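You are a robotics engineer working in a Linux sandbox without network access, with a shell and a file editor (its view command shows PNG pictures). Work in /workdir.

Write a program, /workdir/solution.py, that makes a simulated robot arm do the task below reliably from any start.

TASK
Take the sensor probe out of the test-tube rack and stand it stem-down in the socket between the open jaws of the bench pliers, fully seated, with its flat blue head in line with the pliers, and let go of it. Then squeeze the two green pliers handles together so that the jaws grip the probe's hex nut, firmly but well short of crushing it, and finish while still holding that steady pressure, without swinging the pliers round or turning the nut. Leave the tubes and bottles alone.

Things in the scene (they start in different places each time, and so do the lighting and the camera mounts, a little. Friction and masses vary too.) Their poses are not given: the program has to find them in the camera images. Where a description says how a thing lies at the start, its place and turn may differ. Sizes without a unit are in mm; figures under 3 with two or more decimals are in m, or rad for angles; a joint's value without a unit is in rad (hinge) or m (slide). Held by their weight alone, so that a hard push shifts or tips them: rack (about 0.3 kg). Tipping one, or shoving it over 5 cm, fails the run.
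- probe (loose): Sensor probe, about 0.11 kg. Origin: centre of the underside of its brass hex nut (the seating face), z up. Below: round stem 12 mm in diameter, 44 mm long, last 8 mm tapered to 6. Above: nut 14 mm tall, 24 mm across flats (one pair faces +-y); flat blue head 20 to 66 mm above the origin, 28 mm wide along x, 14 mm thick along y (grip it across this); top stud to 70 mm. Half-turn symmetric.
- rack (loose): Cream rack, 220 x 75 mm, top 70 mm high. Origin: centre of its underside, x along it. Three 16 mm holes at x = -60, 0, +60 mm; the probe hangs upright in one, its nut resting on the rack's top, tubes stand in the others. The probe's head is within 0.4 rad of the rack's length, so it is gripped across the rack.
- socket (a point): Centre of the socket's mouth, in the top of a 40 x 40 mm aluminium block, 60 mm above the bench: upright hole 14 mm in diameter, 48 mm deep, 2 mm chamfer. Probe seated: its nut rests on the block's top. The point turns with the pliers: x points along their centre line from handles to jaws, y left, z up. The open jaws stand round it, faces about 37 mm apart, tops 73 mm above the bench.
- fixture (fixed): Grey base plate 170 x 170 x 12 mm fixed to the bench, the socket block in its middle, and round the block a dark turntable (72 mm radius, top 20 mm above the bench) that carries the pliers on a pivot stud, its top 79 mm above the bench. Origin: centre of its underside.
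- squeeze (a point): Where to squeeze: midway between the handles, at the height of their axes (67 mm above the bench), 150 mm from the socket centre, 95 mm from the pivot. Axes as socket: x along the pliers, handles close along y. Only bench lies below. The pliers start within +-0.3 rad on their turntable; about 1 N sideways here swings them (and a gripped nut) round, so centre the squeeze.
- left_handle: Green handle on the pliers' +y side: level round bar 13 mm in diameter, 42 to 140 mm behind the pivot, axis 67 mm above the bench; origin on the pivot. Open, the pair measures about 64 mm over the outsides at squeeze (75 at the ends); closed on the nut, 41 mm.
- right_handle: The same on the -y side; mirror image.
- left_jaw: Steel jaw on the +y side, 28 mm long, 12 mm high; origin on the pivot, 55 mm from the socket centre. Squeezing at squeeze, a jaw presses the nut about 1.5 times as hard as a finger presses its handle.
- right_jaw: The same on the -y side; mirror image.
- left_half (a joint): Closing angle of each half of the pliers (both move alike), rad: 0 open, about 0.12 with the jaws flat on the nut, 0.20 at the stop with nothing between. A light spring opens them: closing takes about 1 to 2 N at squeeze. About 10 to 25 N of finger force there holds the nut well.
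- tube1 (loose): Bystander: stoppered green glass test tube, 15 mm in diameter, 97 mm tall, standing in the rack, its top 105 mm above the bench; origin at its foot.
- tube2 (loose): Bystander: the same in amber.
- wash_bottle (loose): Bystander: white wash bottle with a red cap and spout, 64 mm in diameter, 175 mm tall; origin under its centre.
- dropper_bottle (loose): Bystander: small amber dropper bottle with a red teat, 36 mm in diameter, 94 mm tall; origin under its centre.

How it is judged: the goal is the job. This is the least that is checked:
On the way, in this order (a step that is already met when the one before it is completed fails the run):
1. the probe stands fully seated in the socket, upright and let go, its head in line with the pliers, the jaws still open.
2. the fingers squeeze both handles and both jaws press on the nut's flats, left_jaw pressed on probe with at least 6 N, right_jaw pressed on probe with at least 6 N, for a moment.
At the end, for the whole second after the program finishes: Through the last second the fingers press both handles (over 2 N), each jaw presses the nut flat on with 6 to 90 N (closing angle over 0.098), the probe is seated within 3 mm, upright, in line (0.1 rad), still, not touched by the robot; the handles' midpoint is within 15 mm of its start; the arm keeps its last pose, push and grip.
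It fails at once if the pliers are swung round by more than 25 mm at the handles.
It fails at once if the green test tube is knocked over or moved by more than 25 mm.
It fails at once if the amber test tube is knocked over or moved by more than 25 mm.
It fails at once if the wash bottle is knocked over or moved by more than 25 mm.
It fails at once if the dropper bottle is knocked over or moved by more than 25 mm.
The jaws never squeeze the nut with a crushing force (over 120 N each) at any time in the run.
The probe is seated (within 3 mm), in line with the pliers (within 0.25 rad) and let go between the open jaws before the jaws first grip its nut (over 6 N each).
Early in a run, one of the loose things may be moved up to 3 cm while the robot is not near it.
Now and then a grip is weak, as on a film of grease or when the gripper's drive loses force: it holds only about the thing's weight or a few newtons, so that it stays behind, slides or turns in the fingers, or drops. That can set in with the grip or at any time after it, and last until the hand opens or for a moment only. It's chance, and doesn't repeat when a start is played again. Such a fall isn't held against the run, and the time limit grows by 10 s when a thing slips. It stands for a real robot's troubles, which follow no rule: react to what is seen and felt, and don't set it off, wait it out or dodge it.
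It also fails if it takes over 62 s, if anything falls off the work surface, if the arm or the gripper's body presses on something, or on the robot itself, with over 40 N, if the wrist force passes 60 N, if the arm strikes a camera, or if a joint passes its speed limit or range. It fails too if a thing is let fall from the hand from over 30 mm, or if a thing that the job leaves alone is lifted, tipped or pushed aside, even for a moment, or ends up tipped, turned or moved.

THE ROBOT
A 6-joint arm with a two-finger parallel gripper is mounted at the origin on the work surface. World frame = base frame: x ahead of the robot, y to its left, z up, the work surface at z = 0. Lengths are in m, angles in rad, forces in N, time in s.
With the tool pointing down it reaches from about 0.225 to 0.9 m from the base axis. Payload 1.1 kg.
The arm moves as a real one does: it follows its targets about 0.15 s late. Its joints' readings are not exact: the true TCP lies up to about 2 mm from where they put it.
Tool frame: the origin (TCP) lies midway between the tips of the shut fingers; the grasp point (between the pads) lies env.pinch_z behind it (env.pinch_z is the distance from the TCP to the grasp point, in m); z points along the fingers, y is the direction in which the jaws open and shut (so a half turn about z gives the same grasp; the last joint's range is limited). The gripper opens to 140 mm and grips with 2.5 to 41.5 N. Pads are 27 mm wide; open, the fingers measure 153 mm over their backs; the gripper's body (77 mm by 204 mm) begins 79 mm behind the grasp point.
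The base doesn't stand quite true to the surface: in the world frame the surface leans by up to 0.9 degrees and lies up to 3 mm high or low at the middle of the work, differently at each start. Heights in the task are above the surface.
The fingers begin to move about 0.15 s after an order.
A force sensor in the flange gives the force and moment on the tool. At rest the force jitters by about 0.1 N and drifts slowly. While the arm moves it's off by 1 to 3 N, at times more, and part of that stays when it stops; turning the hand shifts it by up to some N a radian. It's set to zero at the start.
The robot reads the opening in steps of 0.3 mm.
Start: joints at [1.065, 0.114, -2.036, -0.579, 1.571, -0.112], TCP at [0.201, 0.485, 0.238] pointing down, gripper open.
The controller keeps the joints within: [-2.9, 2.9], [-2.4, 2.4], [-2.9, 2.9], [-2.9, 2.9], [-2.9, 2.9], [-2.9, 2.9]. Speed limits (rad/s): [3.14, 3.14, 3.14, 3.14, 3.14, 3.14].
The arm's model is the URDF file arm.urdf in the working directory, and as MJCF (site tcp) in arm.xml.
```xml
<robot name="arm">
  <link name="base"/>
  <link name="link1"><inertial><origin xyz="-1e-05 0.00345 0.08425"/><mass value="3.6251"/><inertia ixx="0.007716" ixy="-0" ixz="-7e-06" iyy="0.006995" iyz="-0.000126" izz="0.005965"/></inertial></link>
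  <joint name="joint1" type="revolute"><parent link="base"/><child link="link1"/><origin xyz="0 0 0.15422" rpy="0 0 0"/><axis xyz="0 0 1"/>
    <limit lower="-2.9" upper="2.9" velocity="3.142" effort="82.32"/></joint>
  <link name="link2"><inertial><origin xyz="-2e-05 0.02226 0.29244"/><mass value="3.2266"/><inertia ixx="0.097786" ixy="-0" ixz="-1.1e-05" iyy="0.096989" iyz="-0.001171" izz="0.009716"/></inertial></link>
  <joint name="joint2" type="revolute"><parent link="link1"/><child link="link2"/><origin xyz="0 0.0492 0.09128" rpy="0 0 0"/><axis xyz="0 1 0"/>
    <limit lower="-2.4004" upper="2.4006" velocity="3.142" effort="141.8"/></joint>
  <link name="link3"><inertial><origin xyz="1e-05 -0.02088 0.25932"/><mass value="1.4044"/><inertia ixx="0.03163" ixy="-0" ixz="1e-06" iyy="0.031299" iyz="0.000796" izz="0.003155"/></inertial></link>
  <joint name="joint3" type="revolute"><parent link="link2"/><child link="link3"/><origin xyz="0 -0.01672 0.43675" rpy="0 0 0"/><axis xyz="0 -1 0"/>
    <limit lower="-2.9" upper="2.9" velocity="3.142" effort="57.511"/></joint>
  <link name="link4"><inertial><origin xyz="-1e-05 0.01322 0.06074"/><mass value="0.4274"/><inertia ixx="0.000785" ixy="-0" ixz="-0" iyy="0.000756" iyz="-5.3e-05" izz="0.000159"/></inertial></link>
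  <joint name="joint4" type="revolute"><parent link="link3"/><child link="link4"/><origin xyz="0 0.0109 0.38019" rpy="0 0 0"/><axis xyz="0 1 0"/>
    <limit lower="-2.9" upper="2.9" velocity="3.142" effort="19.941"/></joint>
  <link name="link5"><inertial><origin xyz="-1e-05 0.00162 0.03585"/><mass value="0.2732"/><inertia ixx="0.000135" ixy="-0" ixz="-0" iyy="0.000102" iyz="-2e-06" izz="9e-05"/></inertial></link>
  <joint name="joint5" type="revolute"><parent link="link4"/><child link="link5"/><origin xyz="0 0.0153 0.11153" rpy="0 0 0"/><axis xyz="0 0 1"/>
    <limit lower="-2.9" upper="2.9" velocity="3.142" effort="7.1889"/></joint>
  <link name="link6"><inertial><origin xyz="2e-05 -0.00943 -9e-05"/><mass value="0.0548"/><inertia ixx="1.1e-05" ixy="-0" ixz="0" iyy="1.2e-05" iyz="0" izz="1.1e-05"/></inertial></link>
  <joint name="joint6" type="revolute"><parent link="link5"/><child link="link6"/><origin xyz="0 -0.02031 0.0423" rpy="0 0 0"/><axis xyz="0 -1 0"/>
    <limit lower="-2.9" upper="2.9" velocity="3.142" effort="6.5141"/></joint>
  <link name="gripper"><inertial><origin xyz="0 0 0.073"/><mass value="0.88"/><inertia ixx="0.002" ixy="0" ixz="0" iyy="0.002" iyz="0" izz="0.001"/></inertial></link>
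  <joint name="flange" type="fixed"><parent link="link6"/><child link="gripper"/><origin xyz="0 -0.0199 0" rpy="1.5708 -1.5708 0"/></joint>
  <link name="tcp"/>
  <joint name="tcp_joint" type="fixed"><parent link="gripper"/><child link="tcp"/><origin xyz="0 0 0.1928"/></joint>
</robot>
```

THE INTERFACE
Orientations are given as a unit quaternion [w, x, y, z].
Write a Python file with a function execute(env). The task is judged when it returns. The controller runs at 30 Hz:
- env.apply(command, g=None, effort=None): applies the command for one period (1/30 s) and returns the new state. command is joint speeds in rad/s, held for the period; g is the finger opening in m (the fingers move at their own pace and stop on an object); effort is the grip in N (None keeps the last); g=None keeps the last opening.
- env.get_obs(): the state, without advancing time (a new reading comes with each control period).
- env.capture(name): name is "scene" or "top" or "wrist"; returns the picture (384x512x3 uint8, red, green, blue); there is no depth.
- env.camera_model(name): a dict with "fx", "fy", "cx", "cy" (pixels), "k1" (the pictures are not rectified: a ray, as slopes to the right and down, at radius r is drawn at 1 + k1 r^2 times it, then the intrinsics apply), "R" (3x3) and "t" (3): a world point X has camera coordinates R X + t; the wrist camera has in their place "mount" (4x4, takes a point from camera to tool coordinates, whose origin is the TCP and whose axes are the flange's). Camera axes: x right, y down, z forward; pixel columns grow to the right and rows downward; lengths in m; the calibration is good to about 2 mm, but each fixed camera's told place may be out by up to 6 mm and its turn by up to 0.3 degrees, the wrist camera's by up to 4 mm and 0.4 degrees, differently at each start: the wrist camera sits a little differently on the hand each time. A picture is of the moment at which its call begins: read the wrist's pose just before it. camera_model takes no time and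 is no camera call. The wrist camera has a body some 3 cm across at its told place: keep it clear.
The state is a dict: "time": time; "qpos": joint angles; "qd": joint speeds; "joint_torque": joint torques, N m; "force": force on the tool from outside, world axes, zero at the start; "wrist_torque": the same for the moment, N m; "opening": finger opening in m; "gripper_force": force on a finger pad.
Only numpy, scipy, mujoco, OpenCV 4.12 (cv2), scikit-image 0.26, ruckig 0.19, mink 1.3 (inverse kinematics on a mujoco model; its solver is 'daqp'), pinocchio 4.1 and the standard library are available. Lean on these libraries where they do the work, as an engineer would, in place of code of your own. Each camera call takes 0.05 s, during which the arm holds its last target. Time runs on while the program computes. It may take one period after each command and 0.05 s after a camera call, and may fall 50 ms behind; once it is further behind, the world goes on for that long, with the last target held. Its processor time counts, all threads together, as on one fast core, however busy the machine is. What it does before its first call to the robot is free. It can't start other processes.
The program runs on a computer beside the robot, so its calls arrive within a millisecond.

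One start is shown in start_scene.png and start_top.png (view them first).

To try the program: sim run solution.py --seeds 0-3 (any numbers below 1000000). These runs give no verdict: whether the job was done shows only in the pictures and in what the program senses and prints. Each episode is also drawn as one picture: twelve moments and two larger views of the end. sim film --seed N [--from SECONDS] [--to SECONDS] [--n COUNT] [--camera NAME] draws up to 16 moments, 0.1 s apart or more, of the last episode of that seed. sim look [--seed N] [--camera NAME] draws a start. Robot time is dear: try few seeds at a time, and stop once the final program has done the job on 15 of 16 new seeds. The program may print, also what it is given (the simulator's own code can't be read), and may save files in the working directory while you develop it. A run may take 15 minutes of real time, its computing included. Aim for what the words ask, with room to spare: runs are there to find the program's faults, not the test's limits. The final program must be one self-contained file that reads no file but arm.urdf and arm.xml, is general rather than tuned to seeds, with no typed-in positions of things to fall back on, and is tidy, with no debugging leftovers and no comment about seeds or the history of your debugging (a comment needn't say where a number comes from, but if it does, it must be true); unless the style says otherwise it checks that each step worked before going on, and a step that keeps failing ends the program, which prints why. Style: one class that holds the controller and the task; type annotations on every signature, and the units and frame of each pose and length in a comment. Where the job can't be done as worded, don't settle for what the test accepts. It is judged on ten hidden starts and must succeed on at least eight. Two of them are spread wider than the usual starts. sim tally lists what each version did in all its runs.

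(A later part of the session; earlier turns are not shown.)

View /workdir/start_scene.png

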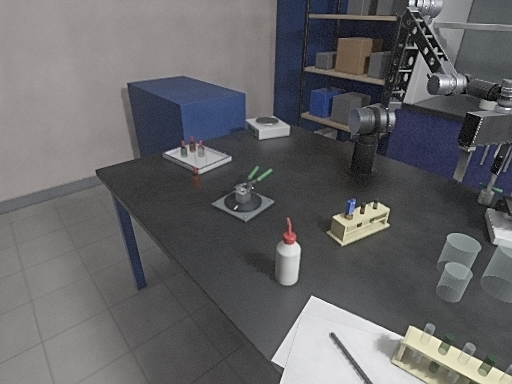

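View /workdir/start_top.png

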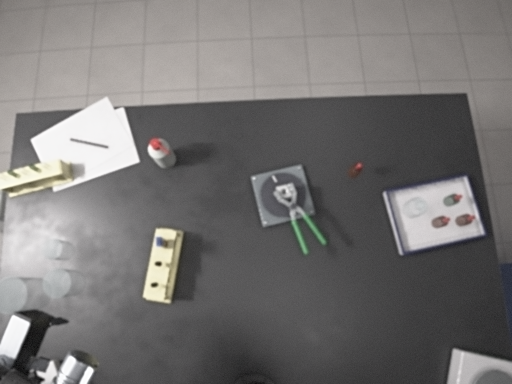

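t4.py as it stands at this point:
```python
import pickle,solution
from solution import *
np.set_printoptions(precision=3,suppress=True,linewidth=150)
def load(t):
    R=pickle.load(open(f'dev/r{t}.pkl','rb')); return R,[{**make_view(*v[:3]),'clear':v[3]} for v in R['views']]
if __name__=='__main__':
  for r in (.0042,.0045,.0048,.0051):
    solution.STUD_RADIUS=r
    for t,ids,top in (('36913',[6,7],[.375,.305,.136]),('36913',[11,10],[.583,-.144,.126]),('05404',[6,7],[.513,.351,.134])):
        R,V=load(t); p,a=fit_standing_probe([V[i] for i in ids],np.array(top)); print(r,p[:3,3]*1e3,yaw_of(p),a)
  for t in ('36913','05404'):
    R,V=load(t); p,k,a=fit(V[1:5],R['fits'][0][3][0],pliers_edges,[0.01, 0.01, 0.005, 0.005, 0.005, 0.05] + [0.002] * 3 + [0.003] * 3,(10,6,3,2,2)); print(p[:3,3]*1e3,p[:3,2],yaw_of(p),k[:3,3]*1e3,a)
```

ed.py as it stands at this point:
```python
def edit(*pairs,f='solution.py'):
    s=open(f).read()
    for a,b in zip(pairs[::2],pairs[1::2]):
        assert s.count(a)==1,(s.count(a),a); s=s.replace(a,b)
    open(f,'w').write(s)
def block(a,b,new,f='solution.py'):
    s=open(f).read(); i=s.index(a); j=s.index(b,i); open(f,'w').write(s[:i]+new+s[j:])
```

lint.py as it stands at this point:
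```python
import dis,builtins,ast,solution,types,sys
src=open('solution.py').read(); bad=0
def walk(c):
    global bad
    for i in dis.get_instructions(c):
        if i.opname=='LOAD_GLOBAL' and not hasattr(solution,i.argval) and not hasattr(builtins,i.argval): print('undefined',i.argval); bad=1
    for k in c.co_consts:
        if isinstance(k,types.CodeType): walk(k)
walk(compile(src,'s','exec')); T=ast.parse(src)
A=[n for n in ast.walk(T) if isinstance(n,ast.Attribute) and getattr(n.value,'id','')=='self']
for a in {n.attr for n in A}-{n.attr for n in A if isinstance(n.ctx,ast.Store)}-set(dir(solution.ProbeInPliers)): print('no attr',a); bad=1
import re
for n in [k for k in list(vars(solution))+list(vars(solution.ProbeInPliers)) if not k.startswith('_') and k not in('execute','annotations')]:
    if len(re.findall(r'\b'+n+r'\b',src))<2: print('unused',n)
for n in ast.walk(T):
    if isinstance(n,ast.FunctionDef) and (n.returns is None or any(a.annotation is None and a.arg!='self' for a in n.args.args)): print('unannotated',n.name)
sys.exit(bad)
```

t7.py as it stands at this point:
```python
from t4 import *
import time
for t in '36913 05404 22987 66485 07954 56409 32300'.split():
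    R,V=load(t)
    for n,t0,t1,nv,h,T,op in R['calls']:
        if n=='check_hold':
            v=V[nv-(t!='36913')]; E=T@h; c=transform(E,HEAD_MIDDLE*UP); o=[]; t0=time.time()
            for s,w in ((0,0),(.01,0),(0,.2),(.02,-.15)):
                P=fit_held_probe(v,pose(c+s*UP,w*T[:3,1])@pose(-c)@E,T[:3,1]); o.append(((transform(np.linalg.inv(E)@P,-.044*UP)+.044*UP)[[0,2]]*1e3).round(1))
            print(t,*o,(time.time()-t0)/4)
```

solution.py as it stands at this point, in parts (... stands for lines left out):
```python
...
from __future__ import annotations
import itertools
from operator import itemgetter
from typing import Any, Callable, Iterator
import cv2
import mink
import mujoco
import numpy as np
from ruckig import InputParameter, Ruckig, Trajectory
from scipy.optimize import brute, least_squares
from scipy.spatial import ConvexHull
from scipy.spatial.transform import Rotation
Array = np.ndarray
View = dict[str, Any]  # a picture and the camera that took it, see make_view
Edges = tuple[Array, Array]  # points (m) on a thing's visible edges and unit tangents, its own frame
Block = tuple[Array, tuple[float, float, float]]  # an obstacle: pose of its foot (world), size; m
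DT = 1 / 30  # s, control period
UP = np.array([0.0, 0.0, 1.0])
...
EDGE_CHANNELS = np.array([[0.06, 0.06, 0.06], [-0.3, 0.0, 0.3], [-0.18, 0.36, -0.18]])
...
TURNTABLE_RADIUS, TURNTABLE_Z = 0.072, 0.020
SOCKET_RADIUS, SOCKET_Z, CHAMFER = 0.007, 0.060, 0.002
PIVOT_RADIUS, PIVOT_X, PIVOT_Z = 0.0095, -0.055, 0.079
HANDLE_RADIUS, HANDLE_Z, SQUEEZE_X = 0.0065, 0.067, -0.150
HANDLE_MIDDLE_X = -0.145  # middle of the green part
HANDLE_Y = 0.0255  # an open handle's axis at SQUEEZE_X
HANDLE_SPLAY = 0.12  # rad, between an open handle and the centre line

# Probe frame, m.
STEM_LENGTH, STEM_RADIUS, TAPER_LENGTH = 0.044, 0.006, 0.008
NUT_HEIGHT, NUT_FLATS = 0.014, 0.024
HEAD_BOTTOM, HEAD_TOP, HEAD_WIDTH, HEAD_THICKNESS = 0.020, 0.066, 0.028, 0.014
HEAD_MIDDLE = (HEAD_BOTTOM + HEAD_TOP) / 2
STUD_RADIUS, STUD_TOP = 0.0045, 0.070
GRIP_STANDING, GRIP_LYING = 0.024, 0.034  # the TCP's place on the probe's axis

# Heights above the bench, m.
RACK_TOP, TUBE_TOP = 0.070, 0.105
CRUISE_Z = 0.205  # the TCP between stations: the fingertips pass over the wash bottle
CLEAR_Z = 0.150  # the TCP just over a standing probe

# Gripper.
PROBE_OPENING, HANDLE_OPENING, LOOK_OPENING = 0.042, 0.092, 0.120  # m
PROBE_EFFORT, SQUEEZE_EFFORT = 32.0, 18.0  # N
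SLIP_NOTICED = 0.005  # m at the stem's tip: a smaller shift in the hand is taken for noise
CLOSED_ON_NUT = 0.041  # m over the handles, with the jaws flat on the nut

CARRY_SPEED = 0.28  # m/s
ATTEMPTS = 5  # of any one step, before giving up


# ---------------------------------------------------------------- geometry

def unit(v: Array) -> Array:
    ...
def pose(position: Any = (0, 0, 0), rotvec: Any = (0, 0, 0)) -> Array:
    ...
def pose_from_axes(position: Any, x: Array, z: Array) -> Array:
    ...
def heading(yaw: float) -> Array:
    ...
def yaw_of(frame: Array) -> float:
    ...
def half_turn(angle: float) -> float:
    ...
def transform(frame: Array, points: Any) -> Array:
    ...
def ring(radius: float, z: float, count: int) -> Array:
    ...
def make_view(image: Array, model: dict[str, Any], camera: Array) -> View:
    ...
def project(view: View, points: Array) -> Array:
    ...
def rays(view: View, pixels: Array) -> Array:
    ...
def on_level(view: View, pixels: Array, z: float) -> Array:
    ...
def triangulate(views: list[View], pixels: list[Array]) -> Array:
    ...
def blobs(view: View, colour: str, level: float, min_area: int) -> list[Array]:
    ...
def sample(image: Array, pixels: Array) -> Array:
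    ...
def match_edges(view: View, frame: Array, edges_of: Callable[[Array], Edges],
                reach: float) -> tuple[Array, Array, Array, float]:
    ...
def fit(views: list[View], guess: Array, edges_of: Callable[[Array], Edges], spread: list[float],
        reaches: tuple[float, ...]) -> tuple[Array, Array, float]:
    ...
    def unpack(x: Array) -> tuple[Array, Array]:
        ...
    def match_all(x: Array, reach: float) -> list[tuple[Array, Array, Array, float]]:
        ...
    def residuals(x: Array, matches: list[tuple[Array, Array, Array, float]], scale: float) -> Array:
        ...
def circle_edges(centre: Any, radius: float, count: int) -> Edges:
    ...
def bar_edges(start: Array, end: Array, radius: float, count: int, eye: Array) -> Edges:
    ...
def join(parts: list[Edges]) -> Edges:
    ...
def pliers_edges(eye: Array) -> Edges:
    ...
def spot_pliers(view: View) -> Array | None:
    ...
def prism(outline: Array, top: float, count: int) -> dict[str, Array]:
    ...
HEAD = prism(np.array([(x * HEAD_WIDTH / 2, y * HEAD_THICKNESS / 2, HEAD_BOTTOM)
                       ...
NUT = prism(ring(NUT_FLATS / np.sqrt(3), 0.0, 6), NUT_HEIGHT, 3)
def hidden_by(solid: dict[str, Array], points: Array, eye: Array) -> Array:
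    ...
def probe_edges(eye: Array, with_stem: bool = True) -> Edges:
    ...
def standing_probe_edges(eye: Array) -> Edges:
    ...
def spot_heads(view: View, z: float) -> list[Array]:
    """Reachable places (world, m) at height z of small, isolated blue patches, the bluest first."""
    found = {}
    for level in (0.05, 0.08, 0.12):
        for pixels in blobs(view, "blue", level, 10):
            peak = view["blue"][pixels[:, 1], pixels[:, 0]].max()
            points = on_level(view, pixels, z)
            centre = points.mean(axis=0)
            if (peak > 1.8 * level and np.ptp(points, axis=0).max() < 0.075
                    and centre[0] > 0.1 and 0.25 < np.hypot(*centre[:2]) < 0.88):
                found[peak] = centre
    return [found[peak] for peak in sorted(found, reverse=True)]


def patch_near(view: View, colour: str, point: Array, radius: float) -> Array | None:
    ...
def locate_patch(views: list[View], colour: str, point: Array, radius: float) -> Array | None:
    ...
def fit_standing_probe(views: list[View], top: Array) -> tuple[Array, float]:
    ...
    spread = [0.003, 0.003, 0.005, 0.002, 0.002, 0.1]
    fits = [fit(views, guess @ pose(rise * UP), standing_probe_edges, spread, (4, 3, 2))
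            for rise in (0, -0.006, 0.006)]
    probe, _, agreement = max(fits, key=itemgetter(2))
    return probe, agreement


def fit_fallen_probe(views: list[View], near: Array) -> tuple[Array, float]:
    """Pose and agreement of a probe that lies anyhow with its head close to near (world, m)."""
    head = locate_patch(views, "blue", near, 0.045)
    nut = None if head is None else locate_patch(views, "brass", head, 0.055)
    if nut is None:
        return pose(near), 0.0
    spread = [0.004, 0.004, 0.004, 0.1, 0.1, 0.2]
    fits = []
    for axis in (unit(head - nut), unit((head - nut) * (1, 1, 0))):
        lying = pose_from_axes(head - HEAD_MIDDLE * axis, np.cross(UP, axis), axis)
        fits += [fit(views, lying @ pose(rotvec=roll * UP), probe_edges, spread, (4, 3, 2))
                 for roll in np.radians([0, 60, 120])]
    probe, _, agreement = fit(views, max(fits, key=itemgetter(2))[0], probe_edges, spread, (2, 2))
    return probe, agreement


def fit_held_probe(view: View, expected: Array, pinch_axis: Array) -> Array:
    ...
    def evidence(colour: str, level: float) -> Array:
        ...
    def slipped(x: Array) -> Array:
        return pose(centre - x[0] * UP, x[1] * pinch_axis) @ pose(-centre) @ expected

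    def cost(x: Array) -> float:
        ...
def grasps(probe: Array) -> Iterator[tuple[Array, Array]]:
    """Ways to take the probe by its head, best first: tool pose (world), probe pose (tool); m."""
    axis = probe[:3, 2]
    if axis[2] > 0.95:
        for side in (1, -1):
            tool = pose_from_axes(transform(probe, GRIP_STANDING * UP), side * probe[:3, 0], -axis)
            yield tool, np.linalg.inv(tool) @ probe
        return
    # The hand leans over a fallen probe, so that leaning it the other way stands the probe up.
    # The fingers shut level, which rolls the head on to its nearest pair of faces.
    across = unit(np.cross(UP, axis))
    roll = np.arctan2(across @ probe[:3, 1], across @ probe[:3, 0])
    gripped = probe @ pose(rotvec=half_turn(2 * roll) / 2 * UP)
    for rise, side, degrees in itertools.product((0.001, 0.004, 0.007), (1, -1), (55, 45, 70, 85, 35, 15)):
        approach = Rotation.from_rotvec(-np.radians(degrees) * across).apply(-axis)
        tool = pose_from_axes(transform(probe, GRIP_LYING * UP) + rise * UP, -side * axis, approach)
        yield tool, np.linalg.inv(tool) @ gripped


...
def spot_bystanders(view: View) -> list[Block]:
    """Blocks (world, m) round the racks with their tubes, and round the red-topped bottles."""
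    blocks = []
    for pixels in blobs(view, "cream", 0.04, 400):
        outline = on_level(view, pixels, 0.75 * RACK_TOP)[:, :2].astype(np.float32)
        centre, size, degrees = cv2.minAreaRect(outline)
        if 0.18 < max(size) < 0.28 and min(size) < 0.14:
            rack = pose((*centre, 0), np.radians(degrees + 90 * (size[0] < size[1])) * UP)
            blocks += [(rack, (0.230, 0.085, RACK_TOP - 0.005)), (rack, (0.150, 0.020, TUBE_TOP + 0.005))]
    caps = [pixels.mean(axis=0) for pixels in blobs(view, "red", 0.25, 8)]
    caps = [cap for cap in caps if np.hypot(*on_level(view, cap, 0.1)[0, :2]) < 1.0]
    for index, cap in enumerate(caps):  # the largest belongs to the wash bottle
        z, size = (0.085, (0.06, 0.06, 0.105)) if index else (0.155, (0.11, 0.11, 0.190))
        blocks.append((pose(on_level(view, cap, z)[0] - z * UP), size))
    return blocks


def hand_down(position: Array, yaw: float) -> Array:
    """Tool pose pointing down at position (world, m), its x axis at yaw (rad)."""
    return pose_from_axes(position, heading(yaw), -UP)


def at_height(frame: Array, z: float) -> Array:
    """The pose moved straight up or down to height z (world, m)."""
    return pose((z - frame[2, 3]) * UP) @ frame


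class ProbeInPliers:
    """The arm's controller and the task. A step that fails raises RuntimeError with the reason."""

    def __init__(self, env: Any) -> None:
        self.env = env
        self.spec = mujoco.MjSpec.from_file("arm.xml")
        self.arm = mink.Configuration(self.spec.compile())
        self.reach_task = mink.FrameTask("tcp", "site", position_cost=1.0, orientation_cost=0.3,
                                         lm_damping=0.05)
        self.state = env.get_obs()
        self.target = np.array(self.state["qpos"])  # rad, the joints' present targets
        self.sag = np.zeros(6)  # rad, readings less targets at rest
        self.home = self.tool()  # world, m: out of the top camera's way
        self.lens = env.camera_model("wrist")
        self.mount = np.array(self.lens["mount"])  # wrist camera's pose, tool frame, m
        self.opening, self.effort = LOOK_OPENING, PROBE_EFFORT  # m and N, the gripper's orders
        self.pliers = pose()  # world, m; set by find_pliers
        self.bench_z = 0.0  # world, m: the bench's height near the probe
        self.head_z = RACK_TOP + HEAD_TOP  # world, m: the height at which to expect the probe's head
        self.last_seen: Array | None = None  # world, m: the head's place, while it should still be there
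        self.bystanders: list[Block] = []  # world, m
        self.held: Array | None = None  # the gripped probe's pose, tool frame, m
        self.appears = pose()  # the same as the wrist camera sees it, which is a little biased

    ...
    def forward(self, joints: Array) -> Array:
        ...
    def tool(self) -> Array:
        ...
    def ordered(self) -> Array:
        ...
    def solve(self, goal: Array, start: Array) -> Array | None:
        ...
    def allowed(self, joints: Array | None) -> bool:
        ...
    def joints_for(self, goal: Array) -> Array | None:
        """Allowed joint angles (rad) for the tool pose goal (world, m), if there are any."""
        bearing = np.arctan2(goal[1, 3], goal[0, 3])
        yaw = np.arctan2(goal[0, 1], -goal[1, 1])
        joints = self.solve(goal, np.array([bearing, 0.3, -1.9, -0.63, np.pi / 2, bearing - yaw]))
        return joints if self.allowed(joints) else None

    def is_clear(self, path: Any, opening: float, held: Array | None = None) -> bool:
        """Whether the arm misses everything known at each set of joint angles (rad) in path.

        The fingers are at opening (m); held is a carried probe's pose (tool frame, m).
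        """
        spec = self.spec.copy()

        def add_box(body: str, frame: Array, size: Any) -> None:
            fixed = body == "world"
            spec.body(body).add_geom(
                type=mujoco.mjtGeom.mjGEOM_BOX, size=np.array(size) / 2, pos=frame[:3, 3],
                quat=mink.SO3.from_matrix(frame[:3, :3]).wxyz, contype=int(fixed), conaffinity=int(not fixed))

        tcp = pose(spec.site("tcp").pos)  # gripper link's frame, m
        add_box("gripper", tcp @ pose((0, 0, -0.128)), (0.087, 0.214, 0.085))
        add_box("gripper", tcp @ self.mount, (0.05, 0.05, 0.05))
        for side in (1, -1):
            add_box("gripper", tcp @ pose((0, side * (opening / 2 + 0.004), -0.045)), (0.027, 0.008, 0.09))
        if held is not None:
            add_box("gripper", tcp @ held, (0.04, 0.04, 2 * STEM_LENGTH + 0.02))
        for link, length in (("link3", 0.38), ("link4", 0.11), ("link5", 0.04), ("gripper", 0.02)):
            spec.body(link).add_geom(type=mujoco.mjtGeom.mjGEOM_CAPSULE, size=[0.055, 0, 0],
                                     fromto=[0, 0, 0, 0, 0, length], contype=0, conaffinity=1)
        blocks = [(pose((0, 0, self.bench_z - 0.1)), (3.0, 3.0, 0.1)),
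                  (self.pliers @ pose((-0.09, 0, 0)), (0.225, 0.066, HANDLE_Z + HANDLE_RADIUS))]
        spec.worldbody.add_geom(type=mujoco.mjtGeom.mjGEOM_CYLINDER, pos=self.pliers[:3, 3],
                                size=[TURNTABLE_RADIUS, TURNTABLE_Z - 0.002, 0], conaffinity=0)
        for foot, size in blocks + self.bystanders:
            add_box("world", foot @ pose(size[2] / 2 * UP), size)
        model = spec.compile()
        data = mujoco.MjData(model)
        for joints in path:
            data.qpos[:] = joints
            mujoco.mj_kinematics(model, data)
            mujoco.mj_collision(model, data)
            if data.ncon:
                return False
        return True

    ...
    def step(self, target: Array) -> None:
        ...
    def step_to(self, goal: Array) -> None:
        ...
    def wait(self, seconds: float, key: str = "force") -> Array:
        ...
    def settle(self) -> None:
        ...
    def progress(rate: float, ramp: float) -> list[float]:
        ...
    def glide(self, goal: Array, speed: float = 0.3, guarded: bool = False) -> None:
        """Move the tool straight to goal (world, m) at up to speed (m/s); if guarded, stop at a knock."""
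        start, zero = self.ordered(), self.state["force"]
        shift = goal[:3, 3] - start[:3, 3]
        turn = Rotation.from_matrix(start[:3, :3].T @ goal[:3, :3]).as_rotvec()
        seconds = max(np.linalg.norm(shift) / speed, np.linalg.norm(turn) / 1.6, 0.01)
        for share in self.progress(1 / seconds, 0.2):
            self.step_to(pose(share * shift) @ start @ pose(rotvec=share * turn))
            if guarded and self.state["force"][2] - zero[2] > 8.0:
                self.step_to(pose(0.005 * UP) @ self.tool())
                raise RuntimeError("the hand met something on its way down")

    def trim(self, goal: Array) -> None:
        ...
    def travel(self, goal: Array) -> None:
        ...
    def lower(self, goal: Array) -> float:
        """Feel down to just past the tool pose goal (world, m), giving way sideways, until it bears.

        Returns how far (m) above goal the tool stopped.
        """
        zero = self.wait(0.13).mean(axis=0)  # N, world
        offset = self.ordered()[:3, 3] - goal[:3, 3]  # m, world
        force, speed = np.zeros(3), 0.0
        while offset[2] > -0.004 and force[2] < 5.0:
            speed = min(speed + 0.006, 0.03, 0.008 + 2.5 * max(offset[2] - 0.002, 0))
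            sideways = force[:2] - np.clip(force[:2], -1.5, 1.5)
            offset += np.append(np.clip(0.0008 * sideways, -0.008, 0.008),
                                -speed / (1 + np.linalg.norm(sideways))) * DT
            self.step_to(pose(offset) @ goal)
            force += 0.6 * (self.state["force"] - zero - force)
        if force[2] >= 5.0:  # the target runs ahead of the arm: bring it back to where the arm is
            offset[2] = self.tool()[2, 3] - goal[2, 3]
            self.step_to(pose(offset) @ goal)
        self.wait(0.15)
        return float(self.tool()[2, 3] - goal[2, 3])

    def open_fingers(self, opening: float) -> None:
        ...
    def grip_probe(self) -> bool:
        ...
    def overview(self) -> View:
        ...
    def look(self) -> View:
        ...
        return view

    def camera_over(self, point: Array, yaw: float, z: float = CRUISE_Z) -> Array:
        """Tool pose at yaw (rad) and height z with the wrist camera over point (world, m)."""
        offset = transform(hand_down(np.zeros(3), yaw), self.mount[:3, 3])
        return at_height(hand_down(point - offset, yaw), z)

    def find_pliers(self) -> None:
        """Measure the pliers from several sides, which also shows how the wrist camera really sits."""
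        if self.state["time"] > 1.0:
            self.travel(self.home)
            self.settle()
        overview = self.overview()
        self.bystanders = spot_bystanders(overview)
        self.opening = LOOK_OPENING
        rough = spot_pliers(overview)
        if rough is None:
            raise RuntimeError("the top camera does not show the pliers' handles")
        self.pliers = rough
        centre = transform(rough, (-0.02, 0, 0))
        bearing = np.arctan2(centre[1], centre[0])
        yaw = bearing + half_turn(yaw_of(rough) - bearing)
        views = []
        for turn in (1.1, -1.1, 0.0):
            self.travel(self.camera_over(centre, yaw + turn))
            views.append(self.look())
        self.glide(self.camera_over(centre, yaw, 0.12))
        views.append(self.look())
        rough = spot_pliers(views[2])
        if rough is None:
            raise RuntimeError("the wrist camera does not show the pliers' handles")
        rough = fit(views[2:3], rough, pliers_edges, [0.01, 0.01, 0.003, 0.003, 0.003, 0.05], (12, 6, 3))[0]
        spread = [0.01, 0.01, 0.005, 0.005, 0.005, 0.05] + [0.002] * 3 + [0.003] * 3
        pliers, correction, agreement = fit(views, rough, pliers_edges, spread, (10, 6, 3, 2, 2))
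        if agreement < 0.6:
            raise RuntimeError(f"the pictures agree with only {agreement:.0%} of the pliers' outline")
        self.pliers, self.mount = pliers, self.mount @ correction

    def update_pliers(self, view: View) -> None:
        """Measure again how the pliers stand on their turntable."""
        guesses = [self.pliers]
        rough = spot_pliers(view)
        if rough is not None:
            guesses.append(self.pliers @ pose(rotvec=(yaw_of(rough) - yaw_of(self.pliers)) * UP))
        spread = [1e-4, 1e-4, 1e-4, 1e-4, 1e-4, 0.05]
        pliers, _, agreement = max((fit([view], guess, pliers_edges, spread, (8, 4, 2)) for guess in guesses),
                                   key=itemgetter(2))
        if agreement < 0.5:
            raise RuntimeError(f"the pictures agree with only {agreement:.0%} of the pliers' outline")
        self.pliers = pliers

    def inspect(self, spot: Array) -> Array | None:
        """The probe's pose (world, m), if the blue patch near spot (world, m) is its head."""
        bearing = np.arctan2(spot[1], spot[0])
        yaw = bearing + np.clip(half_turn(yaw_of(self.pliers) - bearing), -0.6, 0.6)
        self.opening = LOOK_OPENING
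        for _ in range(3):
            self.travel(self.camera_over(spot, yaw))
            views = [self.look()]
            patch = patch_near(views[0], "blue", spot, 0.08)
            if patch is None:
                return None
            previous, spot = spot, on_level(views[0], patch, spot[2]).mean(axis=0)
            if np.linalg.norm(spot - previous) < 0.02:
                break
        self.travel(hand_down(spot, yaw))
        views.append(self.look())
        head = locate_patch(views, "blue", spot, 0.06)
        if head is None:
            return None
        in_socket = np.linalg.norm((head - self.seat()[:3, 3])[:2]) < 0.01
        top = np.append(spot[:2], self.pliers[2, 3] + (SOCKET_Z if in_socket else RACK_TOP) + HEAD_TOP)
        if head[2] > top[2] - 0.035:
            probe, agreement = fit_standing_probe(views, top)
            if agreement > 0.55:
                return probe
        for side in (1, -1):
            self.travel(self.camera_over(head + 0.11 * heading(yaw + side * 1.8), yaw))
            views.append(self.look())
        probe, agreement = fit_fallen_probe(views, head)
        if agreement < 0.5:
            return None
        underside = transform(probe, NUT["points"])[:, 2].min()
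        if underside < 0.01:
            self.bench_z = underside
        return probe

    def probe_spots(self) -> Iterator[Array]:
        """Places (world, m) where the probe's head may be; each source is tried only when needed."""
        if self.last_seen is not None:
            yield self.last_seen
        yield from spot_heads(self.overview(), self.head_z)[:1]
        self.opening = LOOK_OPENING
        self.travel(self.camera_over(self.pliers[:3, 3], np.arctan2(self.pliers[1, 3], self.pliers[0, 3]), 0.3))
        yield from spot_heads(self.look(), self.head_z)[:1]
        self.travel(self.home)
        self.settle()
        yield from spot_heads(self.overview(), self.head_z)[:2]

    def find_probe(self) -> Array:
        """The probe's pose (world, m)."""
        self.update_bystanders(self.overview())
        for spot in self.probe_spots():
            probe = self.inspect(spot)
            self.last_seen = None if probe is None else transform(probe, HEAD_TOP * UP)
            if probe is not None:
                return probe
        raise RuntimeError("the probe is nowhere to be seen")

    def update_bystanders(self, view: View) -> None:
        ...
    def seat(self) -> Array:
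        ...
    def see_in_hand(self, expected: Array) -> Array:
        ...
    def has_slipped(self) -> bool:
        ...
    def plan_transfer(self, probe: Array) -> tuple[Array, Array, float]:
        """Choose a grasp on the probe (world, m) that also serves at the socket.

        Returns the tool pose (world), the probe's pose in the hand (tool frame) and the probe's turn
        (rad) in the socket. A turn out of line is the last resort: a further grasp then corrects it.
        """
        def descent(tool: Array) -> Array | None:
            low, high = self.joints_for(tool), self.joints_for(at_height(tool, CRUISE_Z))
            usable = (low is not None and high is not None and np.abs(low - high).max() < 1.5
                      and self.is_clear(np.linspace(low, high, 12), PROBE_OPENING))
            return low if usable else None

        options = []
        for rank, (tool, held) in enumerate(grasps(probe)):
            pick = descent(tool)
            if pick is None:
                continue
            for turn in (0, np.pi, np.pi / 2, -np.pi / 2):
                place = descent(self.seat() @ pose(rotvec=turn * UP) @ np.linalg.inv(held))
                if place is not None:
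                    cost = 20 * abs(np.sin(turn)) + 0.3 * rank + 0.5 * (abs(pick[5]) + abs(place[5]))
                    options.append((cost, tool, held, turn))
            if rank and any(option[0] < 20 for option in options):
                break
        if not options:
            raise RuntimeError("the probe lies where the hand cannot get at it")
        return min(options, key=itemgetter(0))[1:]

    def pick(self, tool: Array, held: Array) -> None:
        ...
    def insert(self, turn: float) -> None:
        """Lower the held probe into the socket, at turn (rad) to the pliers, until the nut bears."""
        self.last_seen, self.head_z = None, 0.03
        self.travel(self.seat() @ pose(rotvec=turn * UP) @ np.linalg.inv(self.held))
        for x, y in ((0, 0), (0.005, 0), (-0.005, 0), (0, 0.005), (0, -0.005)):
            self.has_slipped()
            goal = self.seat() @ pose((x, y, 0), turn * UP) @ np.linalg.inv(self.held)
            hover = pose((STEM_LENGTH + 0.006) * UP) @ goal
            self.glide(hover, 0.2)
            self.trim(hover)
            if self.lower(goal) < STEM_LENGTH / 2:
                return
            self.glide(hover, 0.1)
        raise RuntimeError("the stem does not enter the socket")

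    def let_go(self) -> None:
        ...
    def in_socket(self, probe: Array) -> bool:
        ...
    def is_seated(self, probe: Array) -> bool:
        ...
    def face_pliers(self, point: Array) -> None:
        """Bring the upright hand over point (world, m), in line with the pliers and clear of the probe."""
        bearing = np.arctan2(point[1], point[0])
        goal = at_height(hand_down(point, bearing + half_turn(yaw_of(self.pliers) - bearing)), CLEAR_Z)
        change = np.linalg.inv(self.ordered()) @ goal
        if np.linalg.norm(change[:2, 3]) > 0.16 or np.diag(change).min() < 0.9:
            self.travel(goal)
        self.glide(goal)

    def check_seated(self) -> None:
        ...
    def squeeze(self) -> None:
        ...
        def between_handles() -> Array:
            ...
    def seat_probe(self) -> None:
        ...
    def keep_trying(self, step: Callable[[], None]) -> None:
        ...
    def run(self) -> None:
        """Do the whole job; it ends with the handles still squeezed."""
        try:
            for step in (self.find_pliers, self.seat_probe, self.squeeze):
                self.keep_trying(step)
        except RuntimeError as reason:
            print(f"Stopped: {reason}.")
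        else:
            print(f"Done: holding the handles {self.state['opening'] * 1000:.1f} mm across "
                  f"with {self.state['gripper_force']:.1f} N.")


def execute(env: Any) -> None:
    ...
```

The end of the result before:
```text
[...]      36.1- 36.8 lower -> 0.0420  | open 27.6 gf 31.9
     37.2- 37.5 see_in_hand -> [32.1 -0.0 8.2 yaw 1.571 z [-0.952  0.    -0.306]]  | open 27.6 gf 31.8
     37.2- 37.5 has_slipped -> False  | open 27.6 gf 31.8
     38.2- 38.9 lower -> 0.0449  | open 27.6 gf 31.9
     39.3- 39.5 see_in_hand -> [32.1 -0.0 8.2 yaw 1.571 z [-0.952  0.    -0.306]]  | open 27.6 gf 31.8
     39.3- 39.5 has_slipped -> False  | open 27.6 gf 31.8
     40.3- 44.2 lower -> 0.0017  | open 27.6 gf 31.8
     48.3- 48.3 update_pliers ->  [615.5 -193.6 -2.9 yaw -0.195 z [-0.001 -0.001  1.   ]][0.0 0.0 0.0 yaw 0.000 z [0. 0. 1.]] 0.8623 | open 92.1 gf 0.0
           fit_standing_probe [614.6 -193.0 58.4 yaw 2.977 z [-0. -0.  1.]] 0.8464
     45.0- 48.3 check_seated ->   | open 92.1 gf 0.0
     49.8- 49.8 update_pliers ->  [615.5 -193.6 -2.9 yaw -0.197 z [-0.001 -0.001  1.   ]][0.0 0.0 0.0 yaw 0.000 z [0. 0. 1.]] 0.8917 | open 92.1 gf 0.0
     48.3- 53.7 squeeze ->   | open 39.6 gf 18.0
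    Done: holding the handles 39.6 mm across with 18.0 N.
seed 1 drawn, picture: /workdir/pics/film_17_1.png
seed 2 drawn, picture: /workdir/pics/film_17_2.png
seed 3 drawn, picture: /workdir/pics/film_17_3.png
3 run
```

```bash
cd /workdir; cat > t10.py <<'E'
from t4 import *
rows=[]
for t in '05404 22987 66485'.split():
    R,V=load(t); o=[]
    P=[f for f in R['fits'] if f[1]=='probe_edges'][-1]
    L=[(i,P[3][0]) for i in P[0][2:]]; h0=None
    for n,t0,t1,nv,h,T,op in R['calls']:
        if n=='has_slipped' and t0>20: h0=h if h0 is None else h0; L.append((nv,T@h0))
    for i,F in L[:4]:
        v=V[i]; k=3; im=cv2.resize(R['views'][i][0],None,fx=k,fy=k,interpolation=cv2.INTER_CUBIC)
        Q=(project(v,transform(F,probe_edges(transform(np.linalg.inv(F),v['pose'][:3,3]))[0]))+.5)*k-.5
        for q in Q: cv2.circle(im,tuple(q.round().astype(int)),1,(255,0,0),-1)
        q=(project(v,transform(F,-.044*UP))+.5)*k; cv2.circle(im,tuple(q.astype(int)),2,(0,255,0),-1)
        o.append(cv2.getRectSubPix(im,(400,480),tuple(map(float,(project(v,transform(F,.008*UP))*k).round()))))
    rows.append(np.hstack(o))
cv2.imwrite('m.png',np.vstack(rows)[...,::-1])
E
python t10.py
```

View /workdir/m.png

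View /workdir/pics/film_17_3.png

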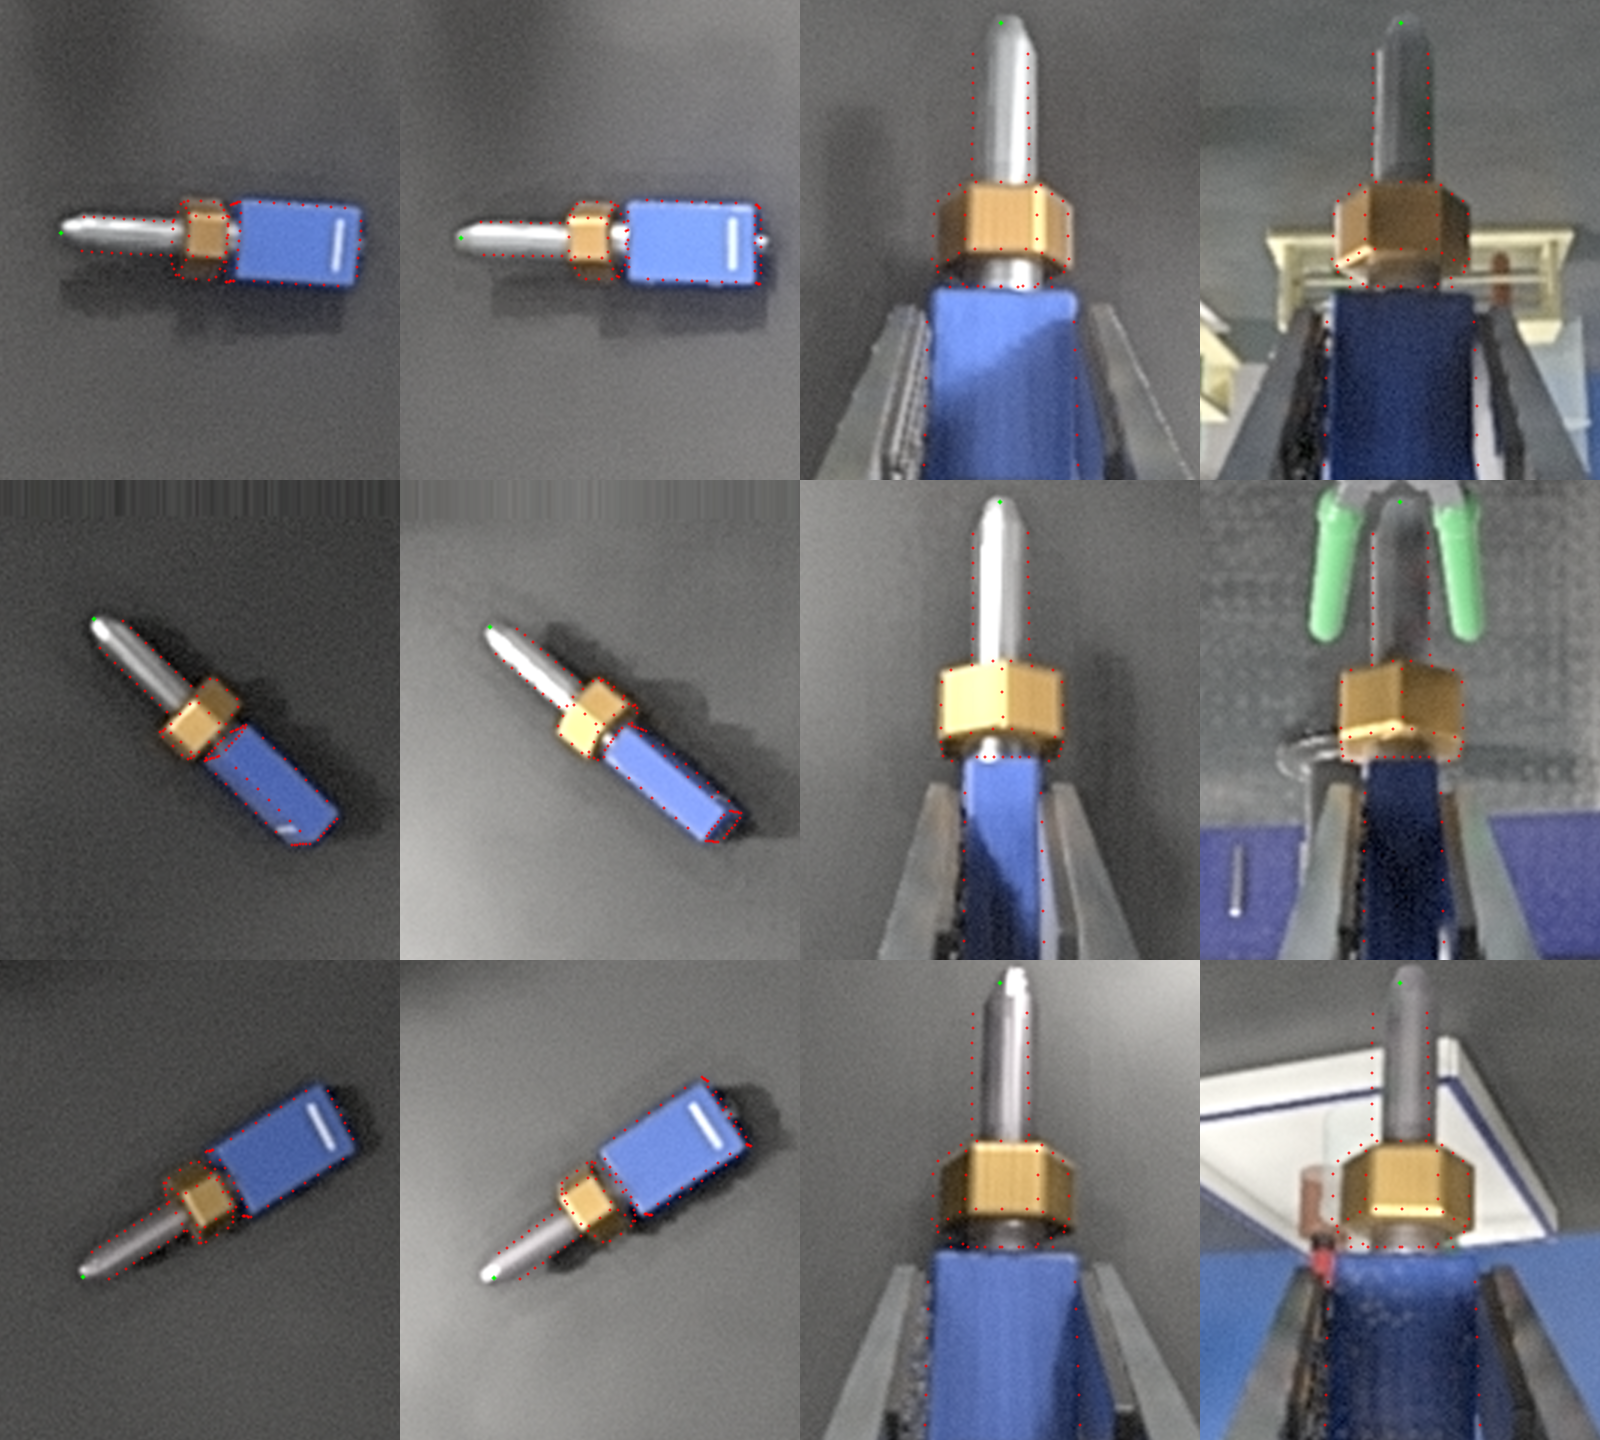

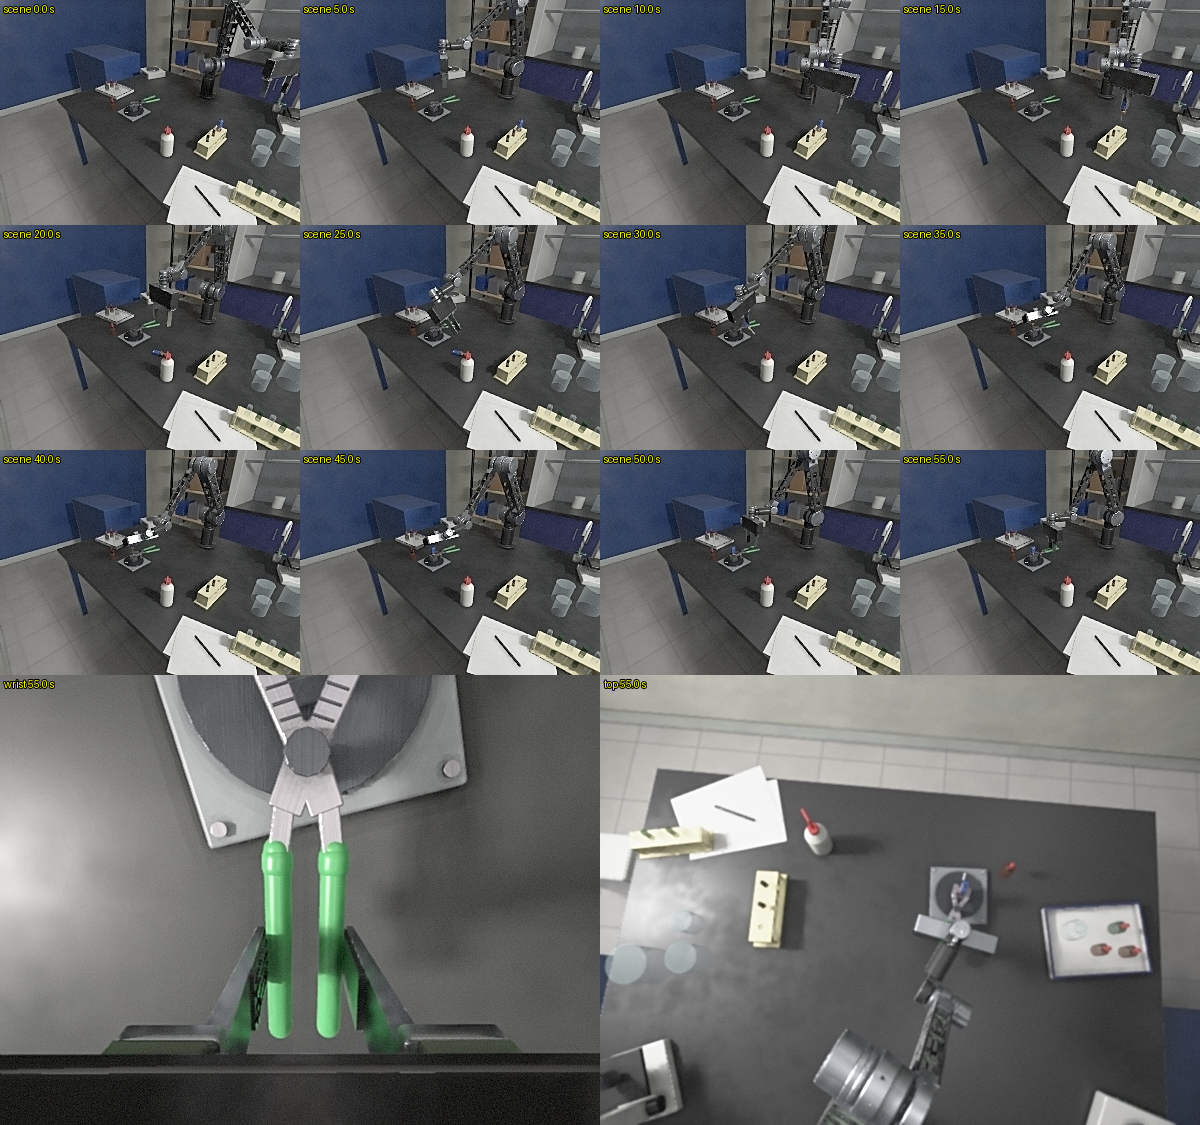

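```bash
cd /workdir; python - <<'E'
from ed import *
edit('''def fit_fallen_probe(views: list[View], near: Array) -> tuple[Array, float]:
    """Pose and agreement of a probe that lies anyhow with its head close to near (world, m)."""''',
'''def fit_fallen_probe(views: list[View], near: Array, bench: Array) -> tuple[Array, float]:
    """Pose (world, m) and agreement of a probe that lies anyhow, its head close to near (world, m).

    bench is a pose (world, m) whose xy plane is the bench top.
    """''',
'''    probe, _, agreement = fit(views, max(fits, key=itemgetter(2))[0], probe_edges, spread, (2, 2))
''','''    probe = max(fits, key=itemgetter(2))[0]
    local = np.linalg.inv(bench) @ probe
    upward = int(np.argmax(np.abs(local[2, :2])))  # 0: it lies on the head's edge; 1: on its flat
    if local[2, 3] < 0.021 and abs(local[2, upward]) > 0.97:
        # How it must rest on the bench gives its height and slope better than the pictures do.
        slope = upward * (NUT_FLATS - HEAD_THICKNESS) / 2 / (HEAD_TOP - NUT_HEIGHT)
        height = NUT_FLATS / 2 + slope * NUT_HEIGHT if upward else HEAD_WIDTH / 2
        axis = unit(local[:3, 2] * (1, 1, 0)) - slope * UP
        probe = bench @ pose_from_axes((*local[:2, 3], height), np.cross(UP, axis) if upward else UP, axis)
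        spread[upward], spread[4 - upward], spread[5] = 5e-5, 0.001, 0.001
    probe, _, agreement = fit(views, probe, probe_edges, spread, (3, 2))
''',
'fit_fallen_probe(views, head)','fit_fallen_probe(views, head, self.pliers)',
'''        if agreement < 0.5:
            return None
        underside = transform(probe, NUT["points"])[:, 2].min()
        if underside < 0.01:
            self.bench_z = underside
        return probe''','        return probe if agreement > 0.5 else None',
'''        self.bench_z = 0.0  # world, m: the bench's height near the probe
        self.head_z = RACK_TOP + HEAD_TOP  # world, m: the height at which to expect the probe's head
''','''        self.first_seen = np.zeros(3)  # world, m: the probe's head at the start; set by survey
''',
'self.last_seen, self.head_z = None, 0.03','self.last_seen = None',
'(pose((0, 0, self.bench_z - 0.1)), (3.0, 3.0, 0.1))','(self.pliers @ pose(-0.1 * UP), (3.0, 3.0, 0.1))',
'(0.001, 0.004, 0.007)','(0.003, 0.006)',
'GRIP_LYING = 0.024','GRIP_LYING = 0.028',
'0.042, 0.092','0.042, 0.088',
'''        return pose(centre - x[0] * UP, x[1] * pinch_axis) @ pose(-centre) @ expected''',
'''        """The pose after sliding x[0] (m) along its axis, as far as that is upright, and swinging x[1] (rad)."""
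        slide = -x[0] * expected[2, 2] * expected[:3, 2]
        return pose(centre + slide, x[1] * pinch_axis) @ pose(-centre) @ expected''',
'''and self.is_clear(np.linspace(low, high, 12), PROBE_OPENING))''','''and (standing or self.is_clear(np.linspace(low, high, 12), PROBE_OPENING)))''',
'''        def descent(tool: Array) -> Array | None:
''','''        # Round a standing probe the fingers have room, and the hand's body is above all else.
        standing = probe[2, 2] > UPRIGHT

        def descent(tool: Array) -> Array | None:
            """Joint angles (rad) at tool (world, m), if the hand can come straight down to it."""
''','if axis[2] > 0.95','if axis[2] > UPRIGHT',
"\n# Heights above","UPRIGHT = 0.95  # cosine of the lean up to which the probe counts as standing\n\n# Heights above",
'< 0.06\n\n    def face','< 0.05\n\n    def face',
'(self.find_pliers, self.seat_probe','(self.survey, self.find_pliers, self.seat_probe',
'# world, m; set by find_pliers','# world, m; set by survey',
'((0, 0), (0.005, 0), (-0.005, 0), (0, 0.005), (0, -0.005)):','SEARCH:',
'CARRY_SPEED = ','''# Where to try the stem, in turn; pliers frame, m.
SEARCH = ((0, 0), (0.006, 0), (-0.006, 0), (0, 0.006), (0, -0.006), (0.012, 0), (-0.012, 0))
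CARRY_SPEED = ''')
block('    def find_pliers','        centre = transform(rough','''    def survey(self) -> None:
        """Find everything roughly with the top camera, while the arm is out of its way."""
        view = self.overview()
        pliers, heads = spot_pliers(view), spot_heads(view, RACK_TOP + HEAD_TOP)
        if pliers is None:
            raise RuntimeError("the top camera does not show the pliers' handles")
        self.pliers, self.bystanders = pliers, spot_bystanders(view)
        racks = [transform(foot, (RACK_TOP + HEAD_TOP) * UP) for foot, size in self.bystanders
                 if size == RACK_BLOCK and reachable(foot[:3, 3])]
        racked = [head for head in heads if any(np.linalg.norm(head - rack) < 0.1 for rack in racks)]
        spots = racked + heads + racks
        if not spots:
            raise RuntimeError("the top camera shows neither the probe nor its rack")
        self.first_seen = self.last_seen = spots[0]

    def find_pliers(self) -> None:
        """Measure the pliers from several sides, which also shows how the wrist camera really sits."""
        rough, self.opening = self.pliers, LOOK_OPENING
''')
edit('''        rough = spot_pliers(views[2])
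        if rough is None:
            raise RuntimeError("the wrist camera does not show the pliers' handles")
''','''        nearer = spot_pliers(views[2])
        rough = rough if nearer is None else nearer
''','''            if (peak > 1.8 * level and np.ptp(points, axis=0).max() < 0.075
                    and centre[0] > 0.1 and 0.25 < np.hypot(*centre[:2]) < 0.88):''','''            if peak > 1.8 * level and np.ptp(points, axis=0).max() < 0.075 and reachable(centre):''',
'[(rack, (0.230, 0.085, RACK_TOP - 0.005)), (rack, (0.150, 0.020, TUBE_TOP + 0.005))]','[(rack, RACK_BLOCK), (rack, TUBES_BLOCK)]',
'''        z, size = (0.085, (0.06, 0.06, 0.105)) if index else (0.155, (0.11, 0.11, 0.190))
''','''        z, size = (0.085, DROPPER_BLOCK) if index else (0.155, WASH_BOTTLE_BLOCK)  # z: the cap's height, m
''','''RACK_TOP, TUBE_TOP = 0.070, 0.105''','RACK_TOP = 0.070',
'''# Gripper.
''','''# Boxes to keep out of: length, width and height, m.
RACK_BLOCK, TUBES_BLOCK = (0.230, 0.085, 0.065), (0.150, 0.020, 0.110)
DROPPER_BLOCK, WASH_BOTTLE_BLOCK = (0.060, 0.060, 0.105), (0.110, 0.110, 0.190)

# Gripper.
''')
block('        if self.last_seen is not None:','    def find_probe','''        def along_the_way(view: View) -> list[Array]:
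            """The two likeliest spots (world, m) near the way from the rack to the socket."""
            ends = np.array([self.first_seen[:2], self.pliers[:2, 3]])
            limit = np.linalg.norm(ends[0] - ends[1]) + 0.5
            return [spot for spot in spot_heads(view, 0.03)
                    if np.linalg.norm(ends - spot[:2], axis=1).sum() < limit][:2]

        if self.last_seen is not None:
            yield self.last_seen
        yield from along_the_way(self.overview())
        self.opening = LOOK_OPENING
        self.travel(self.camera_over(self.pliers[:3, 3], bearing_of(self.pliers[:3, 3]), 0.3))
        yield from along_the_way(self.look())
        self.travel(self.home)
        self.settle()
        yield from along_the_way(self.overview())
        yield self.first_seen

''')
s=open('solution.py').read()
i=s.index('def hand_down'); j=s.index('class ProbeInPliers'); h=s[i:j]; s=s[:i]+'# ---------------------------------------------------------------- the robot\n\n'+s[j:]
s=s.replace('def ring(',h+'''def bearing_of(point: Array) -> float:
    """Heading (rad) of a point (world, m) from the robot's base."""
    return float(np.arctan2(point[1], point[0]))


def reachable(point: Array) -> bool:
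    """Whether the hand can point down over a point (world, m) ahead of the robot."""
    return point[0] > 0.1 and 0.25 < np.hypot(point[0], point[1]) < 0.88


def ring(''')
for a,b in (('goal[1, 3], goal[0, 3]','goal[:3, 3]'),('centre[1], centre[0]','centre'),('spot[1], spot[0]','spot')): s=s.replace(f'np.arctan2({a})',f'bearing_of({b})')
s=s.replace('bearing = np.arctan2(point[1], point[0])','bearing = bearing_of(point)')
open('solution.py','w').write(s)
E
cat > t7.py <<'E'
from t4 import *
for t in '05404 22987 66485'.split():
    R,V=load(t); h0=None
    P=[f for f in R['fits'] if f[1]=='probe_edges'][-1]; p,a=fit_fallen_probe([V[i] for i in P[0]],transform(P[3][0],.043*UP),R['pliers']); print(p[:3,3]*1e3,p[:3,2],a)
    for n,t0,t1,nv,h,T,op in R['calls']:
        if n=='has_slipped' and 20<t0<34:
            h0=h if h0 is None else h0; v=V[nv]; E=T@h0; c=transform(E,HEAD_MIDDLE*UP); o=[]
            for s,w in ((0,0),(0,.2),(0,-.3)):
                P=fit_held_probe(v,pose(c+s*UP,w*T[:3,1])@pose(-c)@E,T[:3,1]); o.append(((transform(np.linalg.inv(E)@P,-.044*UP)+.044*UP)*1e3).round(1))
            print(t,*o)
E
python lint.py; python t7.py
```

```text
[609.143 128.641  11.94 ] [ 0.12  -0.988 -0.097] 0.7376724428611221
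05404 [ 0.  27.4  4.3] [ 0.  20.8  1.9] [  0.  -19.8  -0.4]
05404 [0.  7.  1.3] [ 0.  15.4  2.4] [  0.  -23.2   0.2]
[648.875  85.867  10.238] [-0.784 -0.621 -0.005] 0.626805091791625
22987 [27.4 -0.   4.4] [27.4 -0.   4.4] [-26.   -0.    2.8]
22987 [-3.5  0.   0.1] [15.6 -0.   1.4] [-14.1  -0.    0.2]
[616.     91.441  10.63 ] [ 0.365 -0.926 -0.096] 0.6886816886816888
66485 [-0.  27.4  4.4] [-0.  27.4  4.4] [-0.  27.4  4.4]
66485 [-0.  13.9  2.1] [-0.  15.4  2.4] [  0.  -15.9   0.5]
66485 [-0.  13.9  2.1] [-0.  22.2  3.9] [-0.  16.1  3.2]
```

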